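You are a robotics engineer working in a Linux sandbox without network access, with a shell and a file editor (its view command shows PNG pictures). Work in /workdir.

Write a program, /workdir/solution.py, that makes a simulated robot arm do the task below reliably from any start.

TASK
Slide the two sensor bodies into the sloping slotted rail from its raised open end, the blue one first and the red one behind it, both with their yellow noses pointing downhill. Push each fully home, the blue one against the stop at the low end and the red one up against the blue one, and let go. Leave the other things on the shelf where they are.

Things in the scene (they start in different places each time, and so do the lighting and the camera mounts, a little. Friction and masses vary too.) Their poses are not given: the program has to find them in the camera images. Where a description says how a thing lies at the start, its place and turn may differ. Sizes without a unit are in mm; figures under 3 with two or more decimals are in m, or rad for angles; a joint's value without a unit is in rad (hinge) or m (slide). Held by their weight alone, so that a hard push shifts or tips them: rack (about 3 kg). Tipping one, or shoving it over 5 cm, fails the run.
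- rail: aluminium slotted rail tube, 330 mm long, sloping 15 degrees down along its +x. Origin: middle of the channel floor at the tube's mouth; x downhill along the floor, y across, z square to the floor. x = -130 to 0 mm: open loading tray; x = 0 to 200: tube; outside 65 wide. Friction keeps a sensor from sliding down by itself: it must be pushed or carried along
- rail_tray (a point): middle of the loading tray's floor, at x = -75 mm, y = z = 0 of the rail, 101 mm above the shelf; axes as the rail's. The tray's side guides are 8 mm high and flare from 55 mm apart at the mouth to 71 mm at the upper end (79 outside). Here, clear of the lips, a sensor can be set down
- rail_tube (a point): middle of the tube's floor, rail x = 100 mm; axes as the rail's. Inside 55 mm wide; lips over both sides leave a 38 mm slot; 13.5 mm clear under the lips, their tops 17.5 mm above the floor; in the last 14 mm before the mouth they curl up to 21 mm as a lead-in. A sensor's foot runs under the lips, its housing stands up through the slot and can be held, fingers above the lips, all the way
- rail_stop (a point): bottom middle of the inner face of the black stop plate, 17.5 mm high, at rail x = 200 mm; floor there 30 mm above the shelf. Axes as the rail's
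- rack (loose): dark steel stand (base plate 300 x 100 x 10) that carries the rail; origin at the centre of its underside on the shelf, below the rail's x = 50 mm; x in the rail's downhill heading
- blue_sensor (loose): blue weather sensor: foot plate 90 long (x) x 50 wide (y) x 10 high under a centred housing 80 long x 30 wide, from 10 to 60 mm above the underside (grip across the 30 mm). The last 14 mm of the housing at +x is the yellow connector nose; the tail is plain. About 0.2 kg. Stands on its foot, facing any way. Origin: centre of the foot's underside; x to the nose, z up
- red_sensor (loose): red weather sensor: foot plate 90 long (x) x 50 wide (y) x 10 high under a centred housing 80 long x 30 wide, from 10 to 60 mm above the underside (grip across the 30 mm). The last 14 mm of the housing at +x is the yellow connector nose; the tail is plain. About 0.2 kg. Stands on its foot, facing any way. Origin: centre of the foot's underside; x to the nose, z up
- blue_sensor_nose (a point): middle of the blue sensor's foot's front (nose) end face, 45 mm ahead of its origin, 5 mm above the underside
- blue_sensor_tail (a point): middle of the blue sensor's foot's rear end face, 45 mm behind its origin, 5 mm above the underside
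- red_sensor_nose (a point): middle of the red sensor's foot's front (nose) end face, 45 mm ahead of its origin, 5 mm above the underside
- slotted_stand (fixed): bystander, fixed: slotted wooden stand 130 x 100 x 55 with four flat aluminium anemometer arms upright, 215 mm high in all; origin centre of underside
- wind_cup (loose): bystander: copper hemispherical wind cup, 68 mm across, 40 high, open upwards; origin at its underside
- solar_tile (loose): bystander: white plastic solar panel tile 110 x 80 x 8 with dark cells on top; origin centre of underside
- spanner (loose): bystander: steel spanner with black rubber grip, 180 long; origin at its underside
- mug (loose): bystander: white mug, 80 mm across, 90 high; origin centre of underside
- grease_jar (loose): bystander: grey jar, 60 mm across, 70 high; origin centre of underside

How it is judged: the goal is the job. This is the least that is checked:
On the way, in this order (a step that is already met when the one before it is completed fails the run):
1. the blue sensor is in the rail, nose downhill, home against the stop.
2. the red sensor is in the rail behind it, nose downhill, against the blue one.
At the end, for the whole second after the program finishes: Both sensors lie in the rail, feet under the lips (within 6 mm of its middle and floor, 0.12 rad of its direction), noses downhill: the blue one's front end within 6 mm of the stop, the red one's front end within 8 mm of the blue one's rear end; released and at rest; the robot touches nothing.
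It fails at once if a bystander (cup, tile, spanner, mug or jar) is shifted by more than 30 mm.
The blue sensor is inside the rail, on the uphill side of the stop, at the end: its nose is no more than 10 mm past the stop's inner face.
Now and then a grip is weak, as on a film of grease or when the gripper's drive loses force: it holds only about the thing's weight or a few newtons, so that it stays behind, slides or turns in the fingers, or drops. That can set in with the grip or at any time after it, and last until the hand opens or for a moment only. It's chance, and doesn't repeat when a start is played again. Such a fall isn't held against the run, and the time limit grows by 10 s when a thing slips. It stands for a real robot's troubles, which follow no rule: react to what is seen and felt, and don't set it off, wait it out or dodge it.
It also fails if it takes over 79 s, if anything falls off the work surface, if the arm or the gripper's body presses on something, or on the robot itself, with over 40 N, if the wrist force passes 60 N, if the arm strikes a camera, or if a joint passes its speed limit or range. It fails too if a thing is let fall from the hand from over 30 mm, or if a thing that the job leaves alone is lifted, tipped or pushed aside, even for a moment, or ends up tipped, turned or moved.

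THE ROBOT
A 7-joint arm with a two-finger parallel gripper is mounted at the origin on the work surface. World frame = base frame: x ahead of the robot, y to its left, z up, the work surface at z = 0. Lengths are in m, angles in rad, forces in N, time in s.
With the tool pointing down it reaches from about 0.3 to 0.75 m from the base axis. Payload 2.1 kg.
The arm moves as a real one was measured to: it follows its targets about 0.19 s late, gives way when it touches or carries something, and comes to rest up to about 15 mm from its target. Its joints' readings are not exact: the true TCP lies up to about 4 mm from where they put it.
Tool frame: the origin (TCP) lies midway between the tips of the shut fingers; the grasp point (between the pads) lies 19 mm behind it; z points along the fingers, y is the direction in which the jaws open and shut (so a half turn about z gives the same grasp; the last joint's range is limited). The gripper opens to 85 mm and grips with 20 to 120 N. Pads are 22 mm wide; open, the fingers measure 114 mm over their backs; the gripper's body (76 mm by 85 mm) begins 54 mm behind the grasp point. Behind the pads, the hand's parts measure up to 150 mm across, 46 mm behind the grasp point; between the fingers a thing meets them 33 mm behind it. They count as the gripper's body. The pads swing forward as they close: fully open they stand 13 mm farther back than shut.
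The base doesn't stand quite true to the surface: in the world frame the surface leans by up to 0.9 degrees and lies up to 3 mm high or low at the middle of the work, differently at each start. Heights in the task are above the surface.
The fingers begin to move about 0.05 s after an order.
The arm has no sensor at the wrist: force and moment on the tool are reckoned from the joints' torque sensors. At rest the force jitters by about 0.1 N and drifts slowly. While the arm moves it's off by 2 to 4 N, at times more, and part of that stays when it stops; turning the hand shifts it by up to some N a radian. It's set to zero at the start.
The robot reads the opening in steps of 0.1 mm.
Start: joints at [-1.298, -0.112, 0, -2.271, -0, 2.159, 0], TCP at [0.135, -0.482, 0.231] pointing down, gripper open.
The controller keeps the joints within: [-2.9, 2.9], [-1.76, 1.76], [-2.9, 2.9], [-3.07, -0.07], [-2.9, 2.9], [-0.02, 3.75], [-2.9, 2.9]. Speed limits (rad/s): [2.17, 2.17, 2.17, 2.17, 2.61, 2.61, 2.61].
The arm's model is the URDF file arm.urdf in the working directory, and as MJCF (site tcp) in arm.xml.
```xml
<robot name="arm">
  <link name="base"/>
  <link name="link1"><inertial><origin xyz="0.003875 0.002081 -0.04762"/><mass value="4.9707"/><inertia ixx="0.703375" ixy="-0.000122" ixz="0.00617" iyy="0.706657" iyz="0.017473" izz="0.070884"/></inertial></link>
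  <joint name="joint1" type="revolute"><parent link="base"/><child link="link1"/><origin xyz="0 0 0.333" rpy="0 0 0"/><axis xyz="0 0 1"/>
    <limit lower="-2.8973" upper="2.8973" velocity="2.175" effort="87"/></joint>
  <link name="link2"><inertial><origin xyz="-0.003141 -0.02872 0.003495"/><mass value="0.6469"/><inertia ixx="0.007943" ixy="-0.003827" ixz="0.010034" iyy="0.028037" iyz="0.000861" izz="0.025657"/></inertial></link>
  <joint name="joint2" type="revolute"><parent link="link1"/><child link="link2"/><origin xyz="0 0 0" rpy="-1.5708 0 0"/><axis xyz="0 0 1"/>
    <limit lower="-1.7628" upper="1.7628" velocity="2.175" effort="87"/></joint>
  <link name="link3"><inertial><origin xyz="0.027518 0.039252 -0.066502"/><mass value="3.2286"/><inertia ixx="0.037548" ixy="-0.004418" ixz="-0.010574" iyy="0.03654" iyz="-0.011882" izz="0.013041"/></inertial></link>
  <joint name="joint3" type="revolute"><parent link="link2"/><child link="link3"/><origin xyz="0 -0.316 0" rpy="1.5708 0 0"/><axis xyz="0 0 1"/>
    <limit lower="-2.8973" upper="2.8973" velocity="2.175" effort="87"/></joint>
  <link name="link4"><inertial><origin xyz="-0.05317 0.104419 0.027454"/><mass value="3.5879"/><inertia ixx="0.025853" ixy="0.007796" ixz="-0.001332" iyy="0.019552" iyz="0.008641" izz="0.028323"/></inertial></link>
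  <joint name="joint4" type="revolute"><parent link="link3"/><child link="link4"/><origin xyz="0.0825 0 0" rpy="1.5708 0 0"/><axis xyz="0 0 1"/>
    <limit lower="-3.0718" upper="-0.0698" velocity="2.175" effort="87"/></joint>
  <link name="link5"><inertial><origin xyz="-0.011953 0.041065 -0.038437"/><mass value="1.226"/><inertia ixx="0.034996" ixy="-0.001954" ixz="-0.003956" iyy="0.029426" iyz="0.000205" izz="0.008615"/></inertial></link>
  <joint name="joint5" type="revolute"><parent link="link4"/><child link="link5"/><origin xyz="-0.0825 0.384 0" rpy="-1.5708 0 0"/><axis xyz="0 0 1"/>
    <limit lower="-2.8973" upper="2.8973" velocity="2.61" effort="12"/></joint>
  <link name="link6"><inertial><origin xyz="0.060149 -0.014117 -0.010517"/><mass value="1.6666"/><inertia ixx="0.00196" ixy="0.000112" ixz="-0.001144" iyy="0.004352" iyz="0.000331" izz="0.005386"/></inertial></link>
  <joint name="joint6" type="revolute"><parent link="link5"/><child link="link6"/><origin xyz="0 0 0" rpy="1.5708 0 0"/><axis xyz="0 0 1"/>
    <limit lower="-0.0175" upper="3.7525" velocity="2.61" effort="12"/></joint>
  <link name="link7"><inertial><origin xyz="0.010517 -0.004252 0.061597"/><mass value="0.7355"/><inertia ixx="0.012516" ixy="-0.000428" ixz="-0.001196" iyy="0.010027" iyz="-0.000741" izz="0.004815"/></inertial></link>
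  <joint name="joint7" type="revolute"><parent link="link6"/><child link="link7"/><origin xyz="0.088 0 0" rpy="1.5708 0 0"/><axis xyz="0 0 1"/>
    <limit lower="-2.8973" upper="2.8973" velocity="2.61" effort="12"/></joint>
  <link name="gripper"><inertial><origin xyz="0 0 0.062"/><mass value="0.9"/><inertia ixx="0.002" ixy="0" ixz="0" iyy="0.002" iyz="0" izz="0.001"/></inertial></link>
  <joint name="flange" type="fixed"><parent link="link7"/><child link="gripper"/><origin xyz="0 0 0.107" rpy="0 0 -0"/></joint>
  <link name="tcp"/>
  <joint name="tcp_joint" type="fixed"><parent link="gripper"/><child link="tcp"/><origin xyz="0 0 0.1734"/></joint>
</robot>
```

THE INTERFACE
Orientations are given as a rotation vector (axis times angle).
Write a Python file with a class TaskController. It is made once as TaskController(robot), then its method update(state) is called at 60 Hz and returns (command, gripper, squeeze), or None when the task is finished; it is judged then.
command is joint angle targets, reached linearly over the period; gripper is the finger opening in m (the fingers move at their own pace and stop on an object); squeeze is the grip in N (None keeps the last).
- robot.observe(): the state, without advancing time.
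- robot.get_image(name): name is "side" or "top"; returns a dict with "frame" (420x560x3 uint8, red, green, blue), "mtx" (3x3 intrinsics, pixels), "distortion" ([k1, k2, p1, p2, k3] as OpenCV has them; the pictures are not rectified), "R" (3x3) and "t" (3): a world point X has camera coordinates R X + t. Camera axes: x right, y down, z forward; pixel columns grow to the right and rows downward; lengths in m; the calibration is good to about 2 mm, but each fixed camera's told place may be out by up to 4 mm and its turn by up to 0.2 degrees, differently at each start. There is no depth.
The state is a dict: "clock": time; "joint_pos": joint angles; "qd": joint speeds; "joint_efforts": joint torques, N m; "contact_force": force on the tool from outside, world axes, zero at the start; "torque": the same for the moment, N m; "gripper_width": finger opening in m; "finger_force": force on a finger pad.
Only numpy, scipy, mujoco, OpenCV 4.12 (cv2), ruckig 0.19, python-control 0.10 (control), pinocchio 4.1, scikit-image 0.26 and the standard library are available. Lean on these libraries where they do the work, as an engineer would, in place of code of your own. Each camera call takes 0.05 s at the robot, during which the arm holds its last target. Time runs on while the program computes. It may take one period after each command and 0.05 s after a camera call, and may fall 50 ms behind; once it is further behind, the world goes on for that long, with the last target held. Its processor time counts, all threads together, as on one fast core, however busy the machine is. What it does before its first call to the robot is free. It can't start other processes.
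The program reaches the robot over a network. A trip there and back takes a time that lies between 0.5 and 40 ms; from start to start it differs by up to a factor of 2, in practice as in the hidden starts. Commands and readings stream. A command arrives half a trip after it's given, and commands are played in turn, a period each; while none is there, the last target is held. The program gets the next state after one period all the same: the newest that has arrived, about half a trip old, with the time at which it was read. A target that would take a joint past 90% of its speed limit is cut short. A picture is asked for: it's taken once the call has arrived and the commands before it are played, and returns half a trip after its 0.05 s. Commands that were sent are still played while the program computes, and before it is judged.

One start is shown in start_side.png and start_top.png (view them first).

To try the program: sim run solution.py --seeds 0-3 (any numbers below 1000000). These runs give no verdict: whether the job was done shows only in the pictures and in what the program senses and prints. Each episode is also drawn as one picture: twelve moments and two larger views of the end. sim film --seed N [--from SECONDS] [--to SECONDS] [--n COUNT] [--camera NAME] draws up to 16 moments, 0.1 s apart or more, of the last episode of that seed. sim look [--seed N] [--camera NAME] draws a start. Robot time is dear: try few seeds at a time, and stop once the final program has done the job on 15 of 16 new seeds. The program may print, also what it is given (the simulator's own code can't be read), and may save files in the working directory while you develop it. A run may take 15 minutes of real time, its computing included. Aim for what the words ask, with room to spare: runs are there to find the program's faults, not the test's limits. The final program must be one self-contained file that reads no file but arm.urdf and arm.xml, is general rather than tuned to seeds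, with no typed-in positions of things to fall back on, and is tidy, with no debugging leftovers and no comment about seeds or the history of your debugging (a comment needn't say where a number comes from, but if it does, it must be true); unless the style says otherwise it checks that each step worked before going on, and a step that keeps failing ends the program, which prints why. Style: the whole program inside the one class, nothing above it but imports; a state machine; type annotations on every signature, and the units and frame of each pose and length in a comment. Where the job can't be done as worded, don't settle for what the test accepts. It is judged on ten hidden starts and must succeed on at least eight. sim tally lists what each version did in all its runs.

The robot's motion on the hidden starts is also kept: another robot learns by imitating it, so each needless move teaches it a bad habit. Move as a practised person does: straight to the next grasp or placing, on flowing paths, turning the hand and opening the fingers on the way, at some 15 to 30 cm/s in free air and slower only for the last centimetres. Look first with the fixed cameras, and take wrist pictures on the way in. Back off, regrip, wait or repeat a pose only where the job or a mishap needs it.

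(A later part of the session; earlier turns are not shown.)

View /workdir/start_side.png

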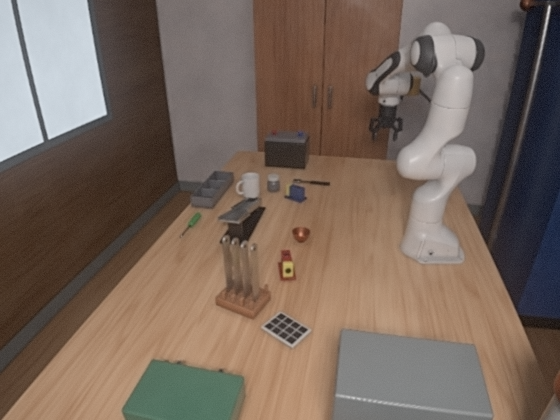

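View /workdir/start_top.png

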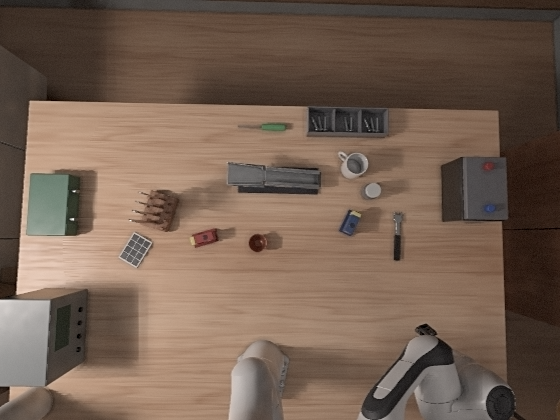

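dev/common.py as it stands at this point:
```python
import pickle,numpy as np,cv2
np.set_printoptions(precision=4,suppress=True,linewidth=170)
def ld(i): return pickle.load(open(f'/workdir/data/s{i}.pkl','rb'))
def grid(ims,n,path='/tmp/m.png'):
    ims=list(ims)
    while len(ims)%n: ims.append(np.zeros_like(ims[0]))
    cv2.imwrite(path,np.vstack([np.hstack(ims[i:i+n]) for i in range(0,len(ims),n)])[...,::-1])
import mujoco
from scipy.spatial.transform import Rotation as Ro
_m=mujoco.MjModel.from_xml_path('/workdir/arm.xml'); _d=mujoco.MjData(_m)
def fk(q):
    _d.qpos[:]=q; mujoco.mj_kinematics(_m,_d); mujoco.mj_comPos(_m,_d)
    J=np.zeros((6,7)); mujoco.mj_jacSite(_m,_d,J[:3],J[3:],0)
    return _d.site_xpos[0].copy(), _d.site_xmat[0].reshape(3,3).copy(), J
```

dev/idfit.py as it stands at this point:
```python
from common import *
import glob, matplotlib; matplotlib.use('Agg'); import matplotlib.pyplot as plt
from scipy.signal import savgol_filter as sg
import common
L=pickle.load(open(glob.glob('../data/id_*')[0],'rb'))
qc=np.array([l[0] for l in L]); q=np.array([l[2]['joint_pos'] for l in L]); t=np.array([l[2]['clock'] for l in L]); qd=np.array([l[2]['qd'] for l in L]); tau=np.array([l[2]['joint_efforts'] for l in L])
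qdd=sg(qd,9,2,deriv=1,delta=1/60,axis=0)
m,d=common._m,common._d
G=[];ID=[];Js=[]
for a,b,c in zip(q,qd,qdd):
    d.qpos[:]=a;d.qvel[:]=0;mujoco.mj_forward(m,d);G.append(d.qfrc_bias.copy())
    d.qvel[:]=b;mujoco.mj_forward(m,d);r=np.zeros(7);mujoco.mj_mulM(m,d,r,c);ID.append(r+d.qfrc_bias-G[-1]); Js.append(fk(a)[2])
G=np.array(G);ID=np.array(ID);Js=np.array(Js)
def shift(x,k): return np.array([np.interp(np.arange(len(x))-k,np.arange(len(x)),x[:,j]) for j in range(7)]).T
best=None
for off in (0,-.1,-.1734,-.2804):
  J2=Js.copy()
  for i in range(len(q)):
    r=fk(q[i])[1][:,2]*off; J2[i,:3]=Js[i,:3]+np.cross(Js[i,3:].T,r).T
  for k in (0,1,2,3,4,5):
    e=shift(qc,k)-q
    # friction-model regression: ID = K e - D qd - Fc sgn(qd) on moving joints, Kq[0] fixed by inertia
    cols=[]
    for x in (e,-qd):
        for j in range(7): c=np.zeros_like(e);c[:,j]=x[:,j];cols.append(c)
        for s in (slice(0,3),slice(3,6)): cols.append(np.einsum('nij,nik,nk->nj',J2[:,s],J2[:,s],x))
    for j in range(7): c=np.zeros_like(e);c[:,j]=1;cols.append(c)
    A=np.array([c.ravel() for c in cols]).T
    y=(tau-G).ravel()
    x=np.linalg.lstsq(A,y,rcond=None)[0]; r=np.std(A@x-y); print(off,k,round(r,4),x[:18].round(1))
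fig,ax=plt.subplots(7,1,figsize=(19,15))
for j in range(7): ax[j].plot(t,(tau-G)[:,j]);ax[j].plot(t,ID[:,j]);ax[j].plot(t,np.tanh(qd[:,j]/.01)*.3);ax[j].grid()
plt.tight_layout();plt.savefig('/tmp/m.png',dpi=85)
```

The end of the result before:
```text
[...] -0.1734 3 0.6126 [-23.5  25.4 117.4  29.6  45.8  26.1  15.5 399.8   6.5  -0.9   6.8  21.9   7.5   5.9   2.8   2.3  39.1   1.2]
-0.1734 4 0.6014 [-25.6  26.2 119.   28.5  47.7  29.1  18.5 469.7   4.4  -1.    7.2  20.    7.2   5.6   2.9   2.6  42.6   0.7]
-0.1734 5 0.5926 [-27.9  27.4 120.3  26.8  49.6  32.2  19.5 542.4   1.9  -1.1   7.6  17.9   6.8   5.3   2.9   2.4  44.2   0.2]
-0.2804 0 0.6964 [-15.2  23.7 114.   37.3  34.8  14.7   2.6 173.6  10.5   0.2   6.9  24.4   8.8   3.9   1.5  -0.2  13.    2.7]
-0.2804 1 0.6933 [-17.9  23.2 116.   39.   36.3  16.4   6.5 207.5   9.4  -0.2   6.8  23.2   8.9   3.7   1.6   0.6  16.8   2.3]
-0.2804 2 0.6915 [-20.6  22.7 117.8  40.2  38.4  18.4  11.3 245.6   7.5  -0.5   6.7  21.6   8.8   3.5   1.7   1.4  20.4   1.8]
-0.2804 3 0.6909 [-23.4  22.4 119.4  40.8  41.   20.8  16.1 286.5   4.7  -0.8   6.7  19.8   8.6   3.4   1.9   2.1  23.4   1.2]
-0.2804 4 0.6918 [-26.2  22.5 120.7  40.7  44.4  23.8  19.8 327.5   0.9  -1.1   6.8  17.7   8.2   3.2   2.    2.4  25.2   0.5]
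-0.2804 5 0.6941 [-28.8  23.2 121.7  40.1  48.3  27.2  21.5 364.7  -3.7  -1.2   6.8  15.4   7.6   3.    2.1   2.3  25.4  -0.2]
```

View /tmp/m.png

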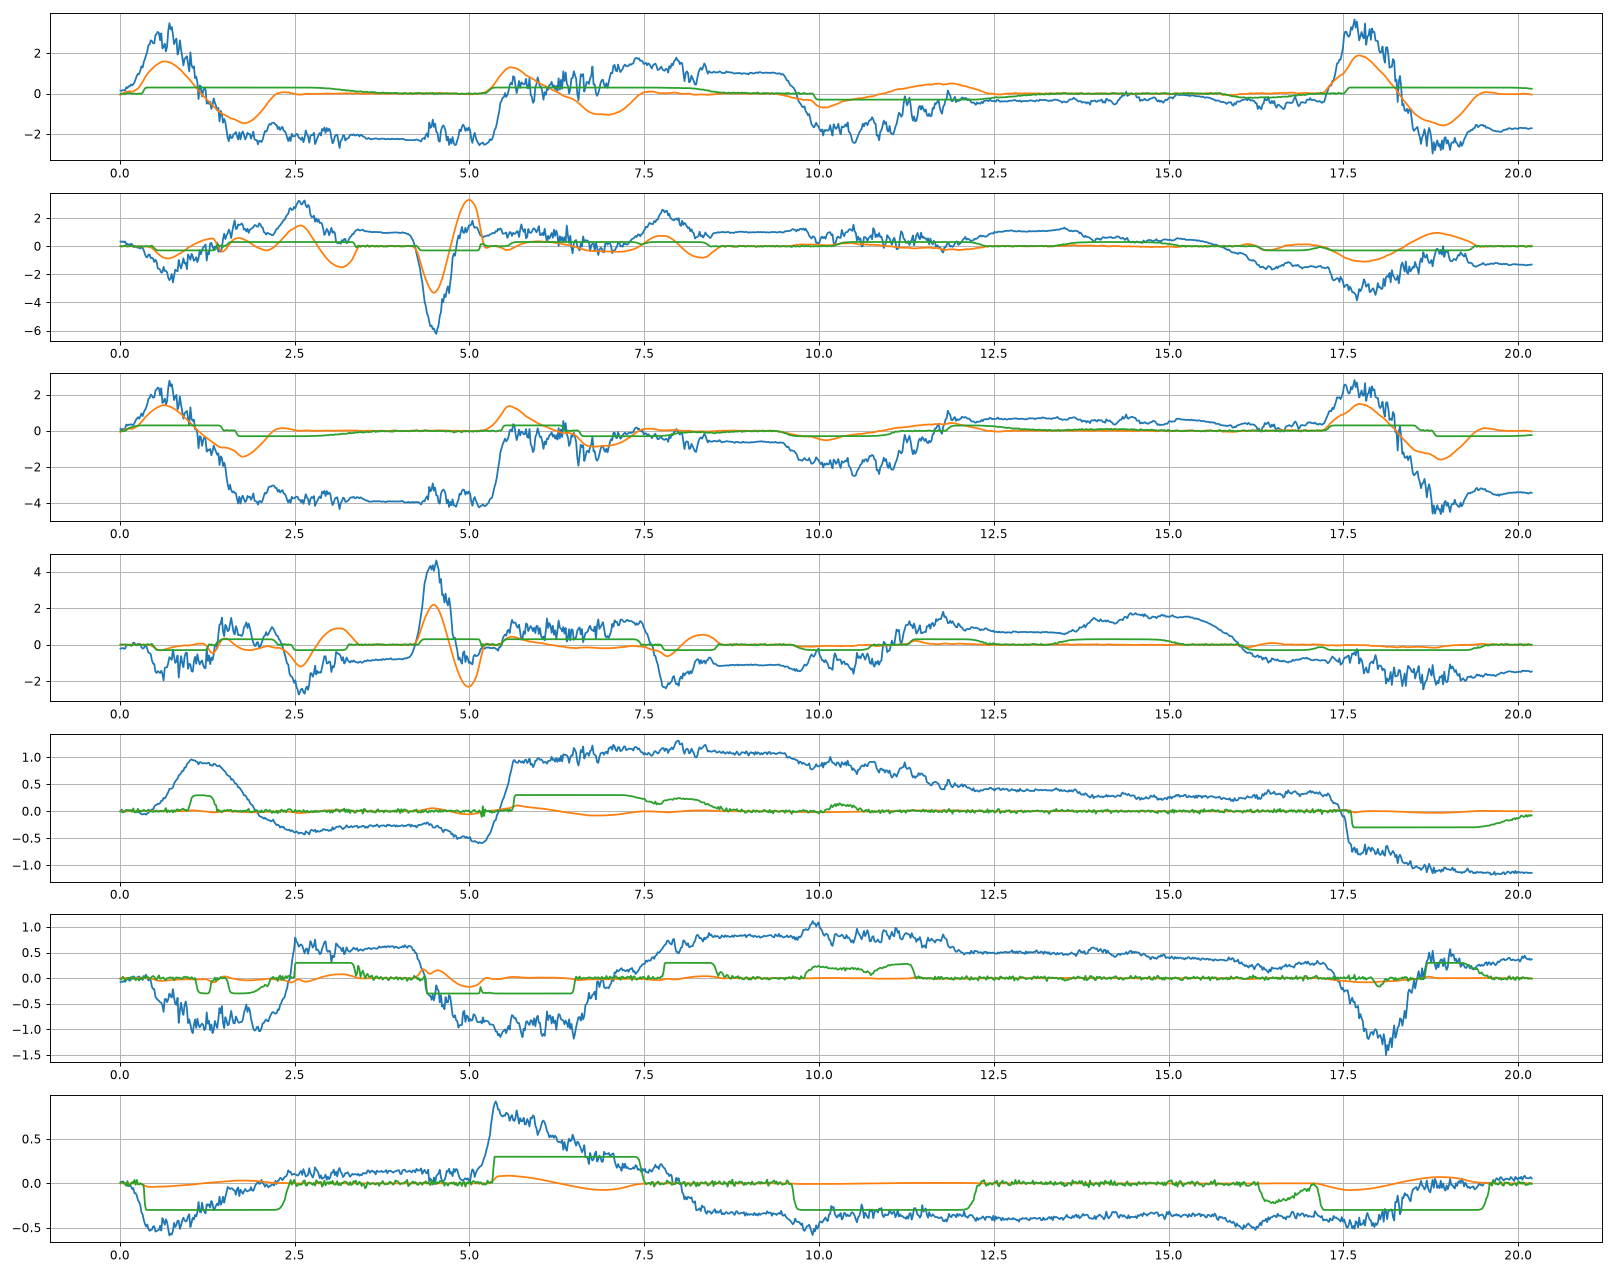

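```bash
cd /workdir/dev; cat > idfit2.py <<'E'
exec(open('idfit.py').read().split('best=None')[0])
W=np.array([np.r_[l[2]['contact_force'],l[2]['torque']] for l in L])
JW=np.einsum('nij,ni->nj',Js,W)
for off in (0,-.1,-.1734):
  J2=Js.copy()
  for i in range(len(q)):
    r=fk(q[i])[1][:,2]*off; J2[i,:3]=Js[i,:3]+np.cross(Js[i,3:].T,r).T
  for k in (0,1,2,3,4,5):
    e=shift(qc,k)-q
    cols=[]
    for x in (e,-qd):
        for j in range(7): c=np.zeros_like(e);c[:,j]=x[:,j];cols.append(c)
        for s in (slice(0,3),slice(3,6)): cols.append(np.einsum('nij,nik,nk->nj',J2[:,s],J2[:,s],x))
    cols.append(JW)
    for j in range(7): c=np.zeros_like(e);c[:,j]=1;cols.append(c)
    A=np.array([c.ravel() for c in cols]).T
    y=(tau-G).ravel()
    x=np.linalg.lstsq(A,y,rcond=None)[0]; r=np.std(A@x-y); print(off,k,round(r,4),x[:19].round(1))
fig,ax=plt.subplots(7,1,figsize=(19,15))
for j in range(7): ax[j].plot(t,(tau-G+JW-ID)[:,j]);ax[j].plot(t,np.tanh(qd[:,j]/.01)*.3);ax[j].grid()
plt.tight_layout();plt.savefig('/tmp/m.png',dpi=85)
E
python3 idfit2.py
```

View /tmp/m.png

```text
0 0 0.3016 [39.9 41.2 51.5 20.7 23.2 23.7  3.1 98.   5.2  9.3  8.1  7.8  5.7  4.   3.5  0.5  8.9  1.  -0.9]
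0 1 0.2922 [ 40.6  44.   52.9  20.9  22.6  25.2   5.2 118.8   5.4   8.9   8.4   7.6   5.7   3.7   3.5   0.9  10.9   0.9  -0.9]
0 2 0.2863 [ 40.9  47.   54.4  20.9  22.1  26.6   8.  141.5   5.5   8.3   8.7   7.3   5.6   3.5   3.5   1.4  12.5   0.8  -0.9]
0 3 0.2854 [ 40.6  50.3  55.9  20.6  21.7  28.   11.1 164.6   5.1   7.6   8.9   6.8   5.4   3.3   3.4   1.9  13.6   0.6  -0.9]
0 4 0.2904 [ 39.7  53.8  57.3  20.1  21.8  29.5  13.8 186.    4.2   6.8   9.1   6.1   5.2   3.2   3.3   2.2  13.7   0.3  -0.9]
0 5 0.3016 [ 38.4  57.3  58.5  19.3  22.2  30.9  15.3 203.4   2.8   6.    9.1   5.2   4.9   3.    3.1   2.2  12.8   0.   -0.8]
-0.1 0 0.2818 [ 35.3  37.2  53.7  21.4  22.5  24.1   2.2 121.4   6.3   8.5   7.7   9.6   5.8   2.8   3.5   0.2  12.1   1.3  -0.9]
-0.1 1 0.2662 [ 35.6  38.8  55.   21.6  21.8  25.7   3.9 151.1   7.1   8.    7.9   9.5   5.8   2.5   3.6   0.6  15.3   1.3  -0.9]
-0.1 2 0.2522 [ 35.4  40.5  56.4  21.5  21.   27.2   6.4 186.2   7.9   7.4   8.1   9.3   5.6   2.2   3.5   1.   18.4   1.3  -0.9]
-0.1 3 0.2415 [ 34.8  42.4  57.9  21.1  20.2  28.5   9.2 226.4   8.6   6.7   8.3   8.8   5.5   1.9   3.4   1.4  21.2   1.3  -0.9]
-0.1 4 0.2368 [ 33.7  44.5  59.4  20.3  19.5  29.7  11.8 269.7   9.    6.    8.5   8.2   5.3   1.8   3.2   1.7  23.2   1.2  -0.8]
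-0.1 5 0.2405 [ 32.2  47.   60.8  19.1  19.2  30.9  13.  312.8   8.9   5.2   8.6   7.3   5.    1.6   3.    1.8  23.8   1.   -0.8]
-0.1734 0 0.2766 [ 33.8  34.2  53.7  23.   20.6  23.9   1.6 125.2   6.7   8.2   7.5  10.    6.    1.6   3.4  -0.   12.4   1.5  -0.9]
-0.1734 1 0.2595 [ 34.   35.   54.7  23.5  19.8  25.4   3.2 156.2   7.7   7.7   7.5   9.8   6.    1.2   3.5   0.3  15.8   1.6  -0.9]
-0.1734 2 0.2432 [ 33.7  35.6  55.7  23.8  18.7  26.7   5.4 193.9   8.9   7.1   7.6   9.5   5.9   0.8   3.4   0.7  19.4   1.7  -0.9]
-0.1734 3 0.229 [ 33.   36.1  56.7  23.7  17.5  27.8   8.1 238.6  10.2   6.4   7.6   9.    5.7   0.5   3.2   1.1  22.7   1.7  -0.9]
-0.1734 4 0.2191 [ 31.8  36.5  57.7  23.2  16.3  28.6  10.4 289.8  11.3   5.6   7.7   8.4   5.5   0.1   3.    1.4  25.6   1.7  -0.9]
-0.1734 5 0.2169 [ 30.2  37.   58.8  22.3  15.2  29.5  11.4 344.9  12.2   4.8   7.8   7.5   5.3  -0.1   2.7   1.4  27.3   1.6  -0.9]
```

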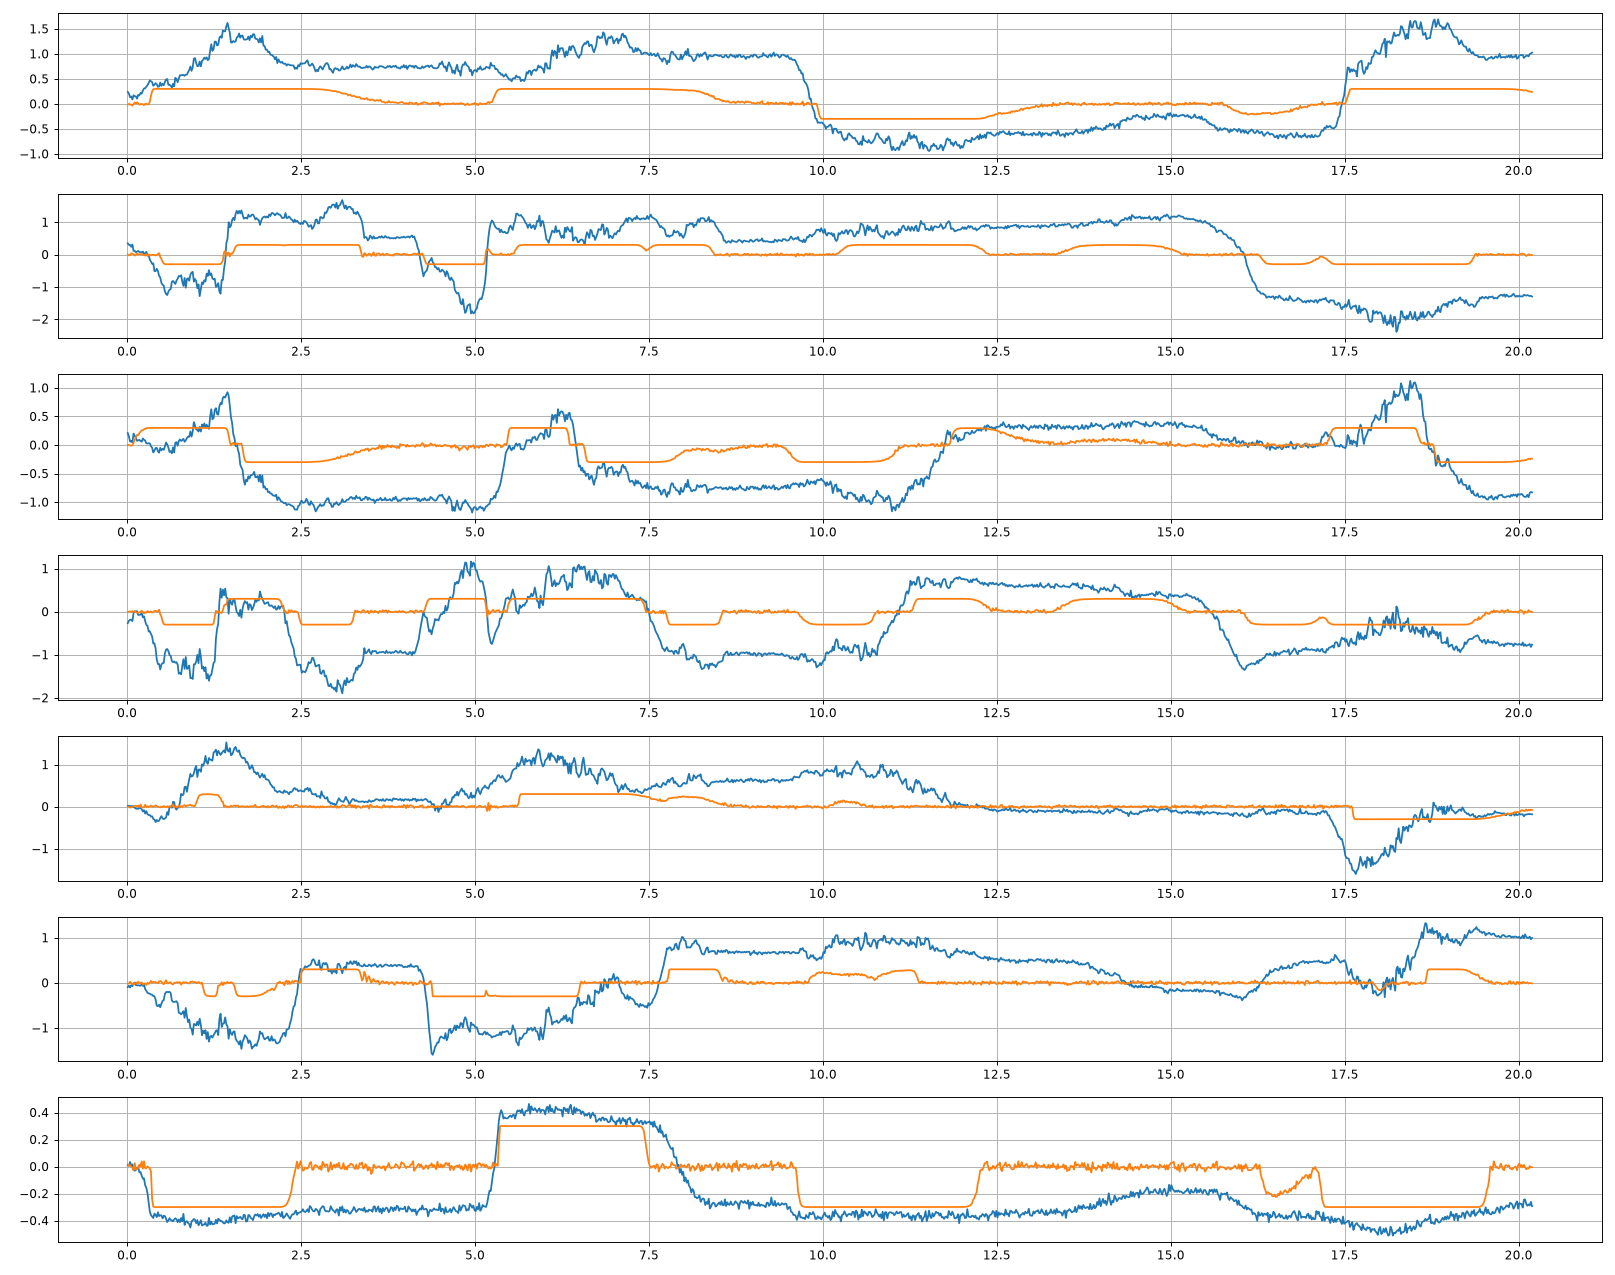

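```bash
cd /workdir/dev; cat > idfit3.py <<'E'
exec(open('idfit.py').read().split('best=None')[0])
W=np.array([np.r_[l[2]['contact_force'],l[2]['torque']] for l in L])
Z=np.array([fk(x)[1][:,2] for x in q])
def Joff(off):
    J2=Js.copy(); J2[:,:3]+=np.cross(Js[:,3:],Z[:,:,None]*off,axis=1); return J2
res=[]
for woff in (0,-.1,-.15,-.1734,-.2,-.28):
 JW=np.einsum('nij,ni->nj',Joff(woff),W)
 for off in (0,-.1734):
  J2=Joff(off)
  for k in (0,1,2,3,4,5,6):
    e=shift(qc,k)-q
    cols=[]
    for x in (e,-qd):
        for j in range(7): c=np.zeros_like(e);c[:,j]=x[:,j];cols.append(c)
        for s in (slice(0,3),slice(3,6)): cols.append(np.einsum('nij,nik,nk->nj',J2[:,s],J2[:,s],x))
    cols.append(JW)
    for j in range(7): c=np.zeros_like(e);c[:,j]=1;cols.append(c)
    A=np.array([c.ravel() for c in cols]).T
    y=(tau-G).ravel()
    x=np.linalg.lstsq(A,y,rcond=None)[0]; r=np.std(A@x-y); res.append((r,woff,off,k,x[:19].round(1)))
res.sort(key=lambda r:r[0])
for r in res[:8]: print(r)
JW=np.einsum('nij,ni->nj',Joff(res[0][1]),W)
fr=tau-G+JW-ID
for j in range(7):
    mv=abs(qd[:,j])>.02
    print(j,np.linalg.lstsq(np.c_[np.sign(qd[mv,j]),qd[mv,j],np.ones(mv.sum())],fr[mv,j],rcond=None)[0])
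fig,ax=plt.subplots(7,1,figsize=(19,15))
for j in range(7): ax[j].plot(t,fr[:,j]);ax[j].plot(t,np.tanh(qd[:,j]/.01)*.3);ax[j].grid()
plt.tight_layout();plt.savefig('/tmp/m.png',dpi=85)
E
python3 idfit3.py
```

```text
(np.float64(0.10995854553571748), -0.2, -0.1734, 5, array([ 37.3,  30.4,  48.7,  28.3,  31. ,  25.1,  10.5, 339.4,  13.4,   5.5,   7. ,   6.3,   6.2,   2.6,   1.9,   1.3,  27.1,   1.7,  -1. ]))
(np.float64(0.11119680368089474), -0.1734, -0.1734, 5, array([ 37.2,  31.4,  49.1,  27.4,  28.4,  25.6,  10.5, 337.3,  13.3,   5.5,   7.1,   6.3,   6. ,   2.2,   2. ,   1.3,  26.9,   1.7,  -1. ]))
(np.float64(0.11738227790714416), -0.2, -0.1734, 6, array([ 35.8,  30.3,  49.2,  27.5,  29.4,  25.1,   9.3, 394.3,  15. ,   4.6,   7. ,   5.3,   5.9,   2.1,   1.5,   1. ,  27. ,   1.6,  -1. ]))
(np.float64(0.11759225638442122), -0.15, -0.1734, 5, array([ 36.9,  32.3,  49.8,  26.7,  26.2,  26.1,  10.6, 336.2,  13.3,   5.4,   7.2,   6.4,   5.9,   1.8,   2.1,   1.3,  26.7,   1.7,  -1. ]))
(np.float64(0.11968545821266531), -0.1734, -0.1734, 6, array([ 35.7,  31.5,  49.7,  26.6,  26.9,  25.7,   9.3, 391.8,  14.8,   4.6,   7.1,   5.3,   5.7,   1.7,   1.6,   1. ,  26.8,   1.6,  -1. ]))
(np.float64(0.12157128812804559), -0.2, -0.1734, 4, array([ 38.6,  30.7,  48. ,  28.6,  32.9,  25.1,  10. , 284.4,  11.2,   6.3,   6.9,   7.1,   6.4,   3.2,   2.3,   1.3,  25.4,   1.6,  -1. ]))
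(np.float64(0.12159352736183995), -0.1734, -0.1734, 4, array([ 38.5,  31.6,  48.4,  27.8,  30.3,  25.5,   9.9, 282.6,  11.3,   6.3,   7. ,   7.1,   6.3,   2.7,   2.4,   1.3,  25.2,   1.7,  -1. ]))
(np.float64(0.12655506636810174), -0.15, -0.1734, 4, array([ 38.2,  32.4,  49.1,  27.1,  28. ,  25.9,   9.9, 281.7,  11.4,   6.3,   7.1,   7.1,   6.2,   2.3,   2.4,   1.3,  25.1,   1.7,  -1. ]))
0 [0.673  0.9463 0.0822]
1 [ 0.9768  0.2869 -0.23  ]
2 [ 0.6662 -2.1351 -0.1348]
3 [ 0.851  -0.1042 -0.171 ]
4 [ 0.9111  0.2764 -0.1331]
5 [ 0.8133 -0.0416 -0.1101]
6 [ 0.3364  0.07   -0.0238]
```

```bash
cd /workdir/dev; cat > vis.py <<'E'
from common import *
from scipy.optimize import least_squares
import time
FACES=np.array([[0,1,3,2],[4,6,7,5],[0,4,5,1],[2,3,7,6],[0,2,6,4],[1,5,7,3]])
def box(x,y,z): return np.array([[a,b,c] for a in x for b in y for c in z])*1e-3
def pose(p,yaw=0,pitch=0,roll=0):
    T=np.eye(4); T[:3,:3]=Ro.from_euler('ZYX',[yaw,pitch,roll]).as_matrix(); T[:3,3]=p; return T
def app(T,P): return P@T[:3,:3].T+T[:3,3]
SL=np.radians(15)
RAIL=pose([-.05*np.cos(SL),0,.03+.2*np.sin(SL)],0,SL)
def project(c,P):
    P=np.asarray(P,float)
    return cv2.projectPoints((P.reshape(-1,3)@c['R'].T+c['t']),np.zeros(3),np.zeros(3),c['mtx'],c['dist'])[0].reshape(*P.shape[:-1],2)
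GX,GY=np.meshgrid(np.arange(.1,.9,.008),np.arange(-.65,.65,.008),indexing='ij')
def view(im):
    c=dict(R=np.array(im['R']),t=np.array(im['t']),mtx=np.array(im['mtx']),dist=np.array(im['distortion'],float))
    f=im['frame'].astype(np.float32); a=f[...,0]-f[...,1]; b=f[...,1]-f[...,2]; Y=cv2.cvtColor(f,cv2.COLOR_RGB2GRAY)
    uv=project(c,np.dstack([GX,GY,0*GX])[20:75:4,30:130:4]).reshape(-1,2).astype(int); i=(uv[:,1],uv[:,0])
    wa,wb,wy=np.median(a[i]),np.median(b[i]),np.median(Y[i]); n=wa*wa+wb*wb
    c.update(Y=Y/wy,s=(a*wa+b*wb)/n,w=(a*wb-b*wa)/n,frame=im['frame'],eye=-c['R'].T@c['t'])
    return c
def plan(c,m,z):
    uv=project(c,np.dstack([GX,GY,0*GX+z])).astype(np.float32)
    return cv2.remap(cv2.blur(m,(2,2)) if 0 else m,uv,None,cv2.INTER_LINEAR)
def cover(c,S,roi):
    """S: n x 8 x 3 far to near -> n x 3 x h x w"""
    x0,y0,x1,y1=roi
    uv=project(c,S)-[x0,y0]; Q=uv[:,FACES]
    E=np.roll(Q,-1,2)-Q
    area=(Q[...,0]*E[...,1]-Q[...,1]*E[...,0]).sum(2).reshape(-1,3,2)
    k=area.argmin(2)+[0,2,4]; i=np.arange(len(S))[:,None]; Q=Q[i,k];E=E[i,k]; vis=area.min(2)<-1e-6
    N=np.stack([E[...,1],-E[...,0]],-1)/(np.linalg.norm(E,axis=-1,keepdims=True)+1e-9)
    L=np.concatenate([N,-(N*Q).sum(-1,keepdims=True)],-1).astype(np.float32)
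    yy,xx=np.mgrid[:y1-y0,:x1-x0]; P=np.array([xx.ravel(),yy.ravel(),np.ones(xx.size)],np.float32)
    d=np.clip(L.reshape(-1,3)@P+.5,0,1).reshape(len(S),3,4,-1)
    C=np.maximum(d[:,:,0]+d[:,:,2]-1,0)*np.maximum(d[:,:,1]+d[:,:,3]-1,0)*vis[...,None]
    free=np.ones(P.shape[1],np.float32)
    for j in range(len(S)-1,-1,-1):
        t=C[j].sum(0); C[j]*=free; free=free*np.maximum(1-t,0)
    return np.ascontiguousarray(C.reshape(-1,y1-y0,x1-x0).transpose(1,2,0))
def roi_of(c,S,m):
    uv=project(c,S).reshape(-1,2); lo=np.maximum(uv.min(0)-m,0).astype(int); hi=np.minimum(uv.max(0)+m+1,[560,420]).astype(int); return (*lo,*hi)
def rail_solids(c,T):
    g=[]
    for s in(-1,1):
        b=box((-130,0),sorted((s*27.5,s*31.5)),(0,8)); b[:4,1]+=s*.008; g.append(b)
    lips=[box((0,200),sorted((s*19,s*32.5)),(0,17.5)) for s in(-1,1)]
    if app(np.linalg.inv(T),c['eye'])[1]<0: g=g[::-1];lips=lips[::-1]
    S=[box((-150,150),(-50,50),(0,10))]+[app(RAIL,b) for b in [box((200,206),(-32.5,32.5),(-4,17.5)),box((0,200),(-32.5,32.5),(-4,0)),box((-130,0),(-39.5,39.5),(-4,0)),*lips,*g]]
    return np.array(S)
def fit_rail(c,x0,sig=.8,dbg=None):
    T=pose([*x0[:2],0],x0[2]); S=rail_solids(c,T); roi=roi_of(c,app(T,S),8); a,b,e,f=roi
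    G=lambda m,s:cv2.GaussianBlur(m,(0,0),s)
    hp=lambda m:m-cv2.blur(m,(7,7))
    y=np.dstack([G(c['Y'][b:f,a:e],1.1),c['s'][b:f,a:e]]); y=hp(y).reshape(-1,2)
    def res(x):
        C=hp(G(cover(c,app(pose([*x[:2],0],x[2]),S),roi),1.3)).reshape(len(y),-1)
        al=np.linalg.solve(C.T@C+.05*np.eye(C.shape[1]),C.T@y)
        if dbg is not None: dbg[:]=[y.reshape(f-b,e-a,2),(C@al).reshape(f-b,e-a,2)]
        return (y-C@al).ravel().astype(float)
    sc=np.array([1,1,8.])*.001
    r=least_squares(lambda u:res(x0+(u-100)*sc),np.full(3,100.),diff_step=.003,loss='soft_l1',f_scale=.05,xtol=5e-4,ftol=1e-4,max_nfev=15)
    return x0+(r.x-100)*sc,1-(r.fun**2).sum()/(y**2).sum(),r.nfev
def match(m,L,W,ring=.016):
    out=[]; u=(np.arange(55)-27)*.008; X,Y=np.meshgrid(u,u,indexing='ij')
    m=cv2.copyMakeBorder(m,27,27,27,27,cv2.BORDER_CONSTANT)
    for yaw in np.arange(0,np.pi,np.pi/36):
        d=np.maximum(abs(X*np.cos(yaw)+Y*np.sin(yaw))-L/2,abs(-X*np.sin(yaw)+Y*np.cos(yaw))-W/2)
        i=np.clip(.5-d/.008,0,1); o=np.clip(.5-(d-ring)/.008,0,1)-i
        r=cv2.matchTemplate(m,(i/i.sum()-o/o.sum()).astype(np.float32),cv2.TM_CCORR)*(abs(np.hypot(GX,GY)-.55)<.25)
        k=r.argmax(); out.append((r.flat[k],GX.flat[k],GY.flat[k],yaw))
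    return max(out)
def draw(c,S,roi,k=5,col=(0,255,0)):
    a,b,e,f=roi; im=cv2.resize(c['frame'][b:f,a:e],None,fx=k,fy=k,interpolation=cv2.INTER_CUBIC)
    for s in S:
        uv=(project(c,s)-[a,b]+.5)*k-.5
        for F in FACES:
            Q=uv[F];E=np.roll(Q,-1,0)-Q
            if (Q[:,0]*E[:,1]-Q[:,1]*E[:,0]).sum()<0: cv2.polylines(im,[(Q*16).astype(np.int32)],True,col,1,cv2.LINE_AA,4)
    return im
if __name__=='__main__':
    out=[]
    for i in range(24):
        d=ld(i); t0=time.process_time(); top,side=view(d['top']),view(d['side'])
        grey=np.clip((.65-top['s']/np.maximum(top['Y'],.4))*2.5,0,1)
        m=match(plan(top,grey,.05),.335,.1); t1=time.process_time()
        fs=[fit_rail(top,np.array([m[1],m[2],m[3]])+[0,0,a]+np.array([np.cos(m[3]+a),np.sin(m[3]+a),0])*.012) for a in (0,-np.pi)]
        x,q,n=max(fs,key=lambda f:f[1]); dbg=[]; xs,qs,ns=fit_rail(side,x,dbg=dbg)
        print(i,np.round(m,3),x,np.round([f[1] for f in fs],2),n,'side',(xs-x)*[1e3,1e3,57.3],round(qs,2),ns,round(t1-t0,2),round(time.process_time()-t1,2))
        if i<8:
          for c,xx in((top,x),(side,xs)):
            T=pose([*xx[:2],0],xx[2]); u=project(c,app(T,np.array([[0,0,.05]])))[0].astype(int)
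            im=draw(c,app(T,rail_solids(c,T)),(u[0]-55,u[1]-34,u[0]+55,u[1]+34) if c is top else (u[0]-40,u[1]-34,u[0]+40,u[1]+34))
            if c is top: im0=im
            else: out.append(np.hstack([im0,im]))
    grid(out,2)
E
OMP_NUM_THREADS=1 OPENBLAS_NUM_THREADS=1 python3 vis.py
```

View /tmp/m.png

```text
0 [0.814 0.676 0.03  1.309] [ 0.6771  0.0091 -1.7671] [0.45 0.8 ] 8 side [1.2434 7.6624 0.9084] 0.24 7 0.05 0.52
1 [0.812 0.524 0.11  1.745] [ 0.526   0.0924 -1.3963] [0.38 0.75] 6 side [ 0.4549 -1.5978  0.7621] 0.72 10 0.04 0.35
2 [ 0.788  0.564 -0.018  1.396] [ 0.5643 -0.039  -1.736 ] [0.51 0.86] 8 side [-0.1156  5.7229 -0.043 ] 0.61 9 0.04 0.45
3 [ 0.792  0.66  -0.01   1.571] [ 0.6635 -0.0294 -1.5351] [0.43 0.81] 10 side [3.3697 2.0143 0.1296] 0.61 6 0.04 0.27
4 [0.795 0.636 0.022 1.396] [ 0.6346  0.0014 -1.7409] [0.41 0.73] 10 side [0.4156 4.3891 0.8832] 0.41 5 0.04 0.38
5 [ 0.803  0.596 -0.066  1.484] [ 0.5957 -0.0801 -1.6613] [0.47 0.83] 5 side [ 1.6694 -1.876   0.1891] 0.46 5 0.04 0.22
6 [0.67  0.532 0.006 1.484] [ 0.5377 -0.0153 -1.6221] [0.44 0.83] 9 side [ 1.4277 -3.6482  0.3258] 0.73 11 0.04 0.45
7 [0.807 0.636 0.006 1.396] [ 0.6358 -0.0166 -1.6784] [0.43 0.77] 8 side [ 3.4197 -0.8599 -0.6516] 0.49 5 0.04 0.45
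8 [0.794 0.66  0.062 1.658] [ 0.6619  0.0455 -1.4566] [0.45 0.84] 7 side [-0.2073 -1.8113  0.3469] 0.47 4 0.04 0.19
9 [ 0.783  0.572 -0.106  1.658] [ 0.5753 -0.1224 -1.461 ] [0.47 0.85] 6 side [-5.3771 19.2828  0.7841] 0.63 8 0.04 0.33
10 [0.729 0.604 0.054 1.396] [ 0.6015  0.0302 -1.7144] [0.43 0.8 ] 8 side [6.8354 3.1954 0.3182] 0.54 8 0.04 0.49
11 [0.757 0.612 0.07  1.309] [ 0.6103  0.0449 -1.7574] [0.43 0.75] 10 side [10.6811  6.7607  0.3842] 0.45 9 0.04 0.51
12 [0.808 0.612 0.102 1.396] [ 0.6135  0.0792 -1.6904] [0.36 0.66] 8 side [ 7.7936 -7.7401  0.8026] 0.32 9 0.04 0.44
13 [0.695 0.676 0.11  1.484] [ 0.6733  0.083  -1.6698] [0.34 0.72] 10 side [-7.0547 -1.6841  0.381 ] 0.39 11 0.04 0.46
14 [ 0.803  0.612 -0.002  1.658] [ 0.6183 -0.0221 -1.4247] [0.33 0.66] 9 side [4.6563 0.3892 0.509 ] 0.34 4 0.04 0.41
15 [ 0.674  0.588 -0.002  1.396] [ 0.5812 -0.0212 -1.7542] [0.39 0.78] 9 side [-2.3956 -0.1028 -0.1786] 0.46 5 0.04 0.4
16 [ 0.801  0.572 -0.002  1.484] [ 0.5712 -0.0204 -1.6303] [0.44 0.81] 6 side [ 8.0281 -3.5023  0.8152] 0.42 8 0.04 0.38
17 [ 0.741  0.604 -0.05   1.484] [ 0.6074 -0.0692 -1.6255] [0.48 0.8 ] 7 side [ 4.8958 -1.6079  0.1446] 0.65 7 0.04 0.42
18 [0.796 0.676 0.07  1.396] [ 0.6755  0.0452 -1.7374] [0.33 0.66] 10 side [-0.4035 -2.946   0.0091] 0.24 5 0.04 0.44
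19 [ 0.766  0.644 -0.002  1.309] [ 0.6447 -0.025  -1.7444] [0.43 0.81] 10 side [ 5.9014 -5.3497 -0.1301] 0.61 14 0.04 0.65
20 [ 0.779  0.66  -0.042  1.571] [ 0.6609 -0.0592 -1.5543] [0.43 0.83] 7 side [4.2038 3.2763 0.1662] 0.31 6 0.04 0.21
21 [0.545 0.564 0.062 1.396] [ 0.5633  0.0389 -1.7369] [0.32 0.51] 10 side [-10.5819   3.2639   0.5503] 0.48 15 0.04 0.51
22 [0.812 0.66  0.006 1.571] [ 0.6608 -0.0145 -1.5123] [0.43 0.82] 8 side [0.4385 6.6371 0.7424] 0.59 6 0.04 0.32
23 [0.795 0.612 0.102 1.396] [ 0.6107  0.0837 -1.7239] [0.46 0.71] 7 side [1.8265 5.358  0.5765] 0.23 7 0.04 0.48
```

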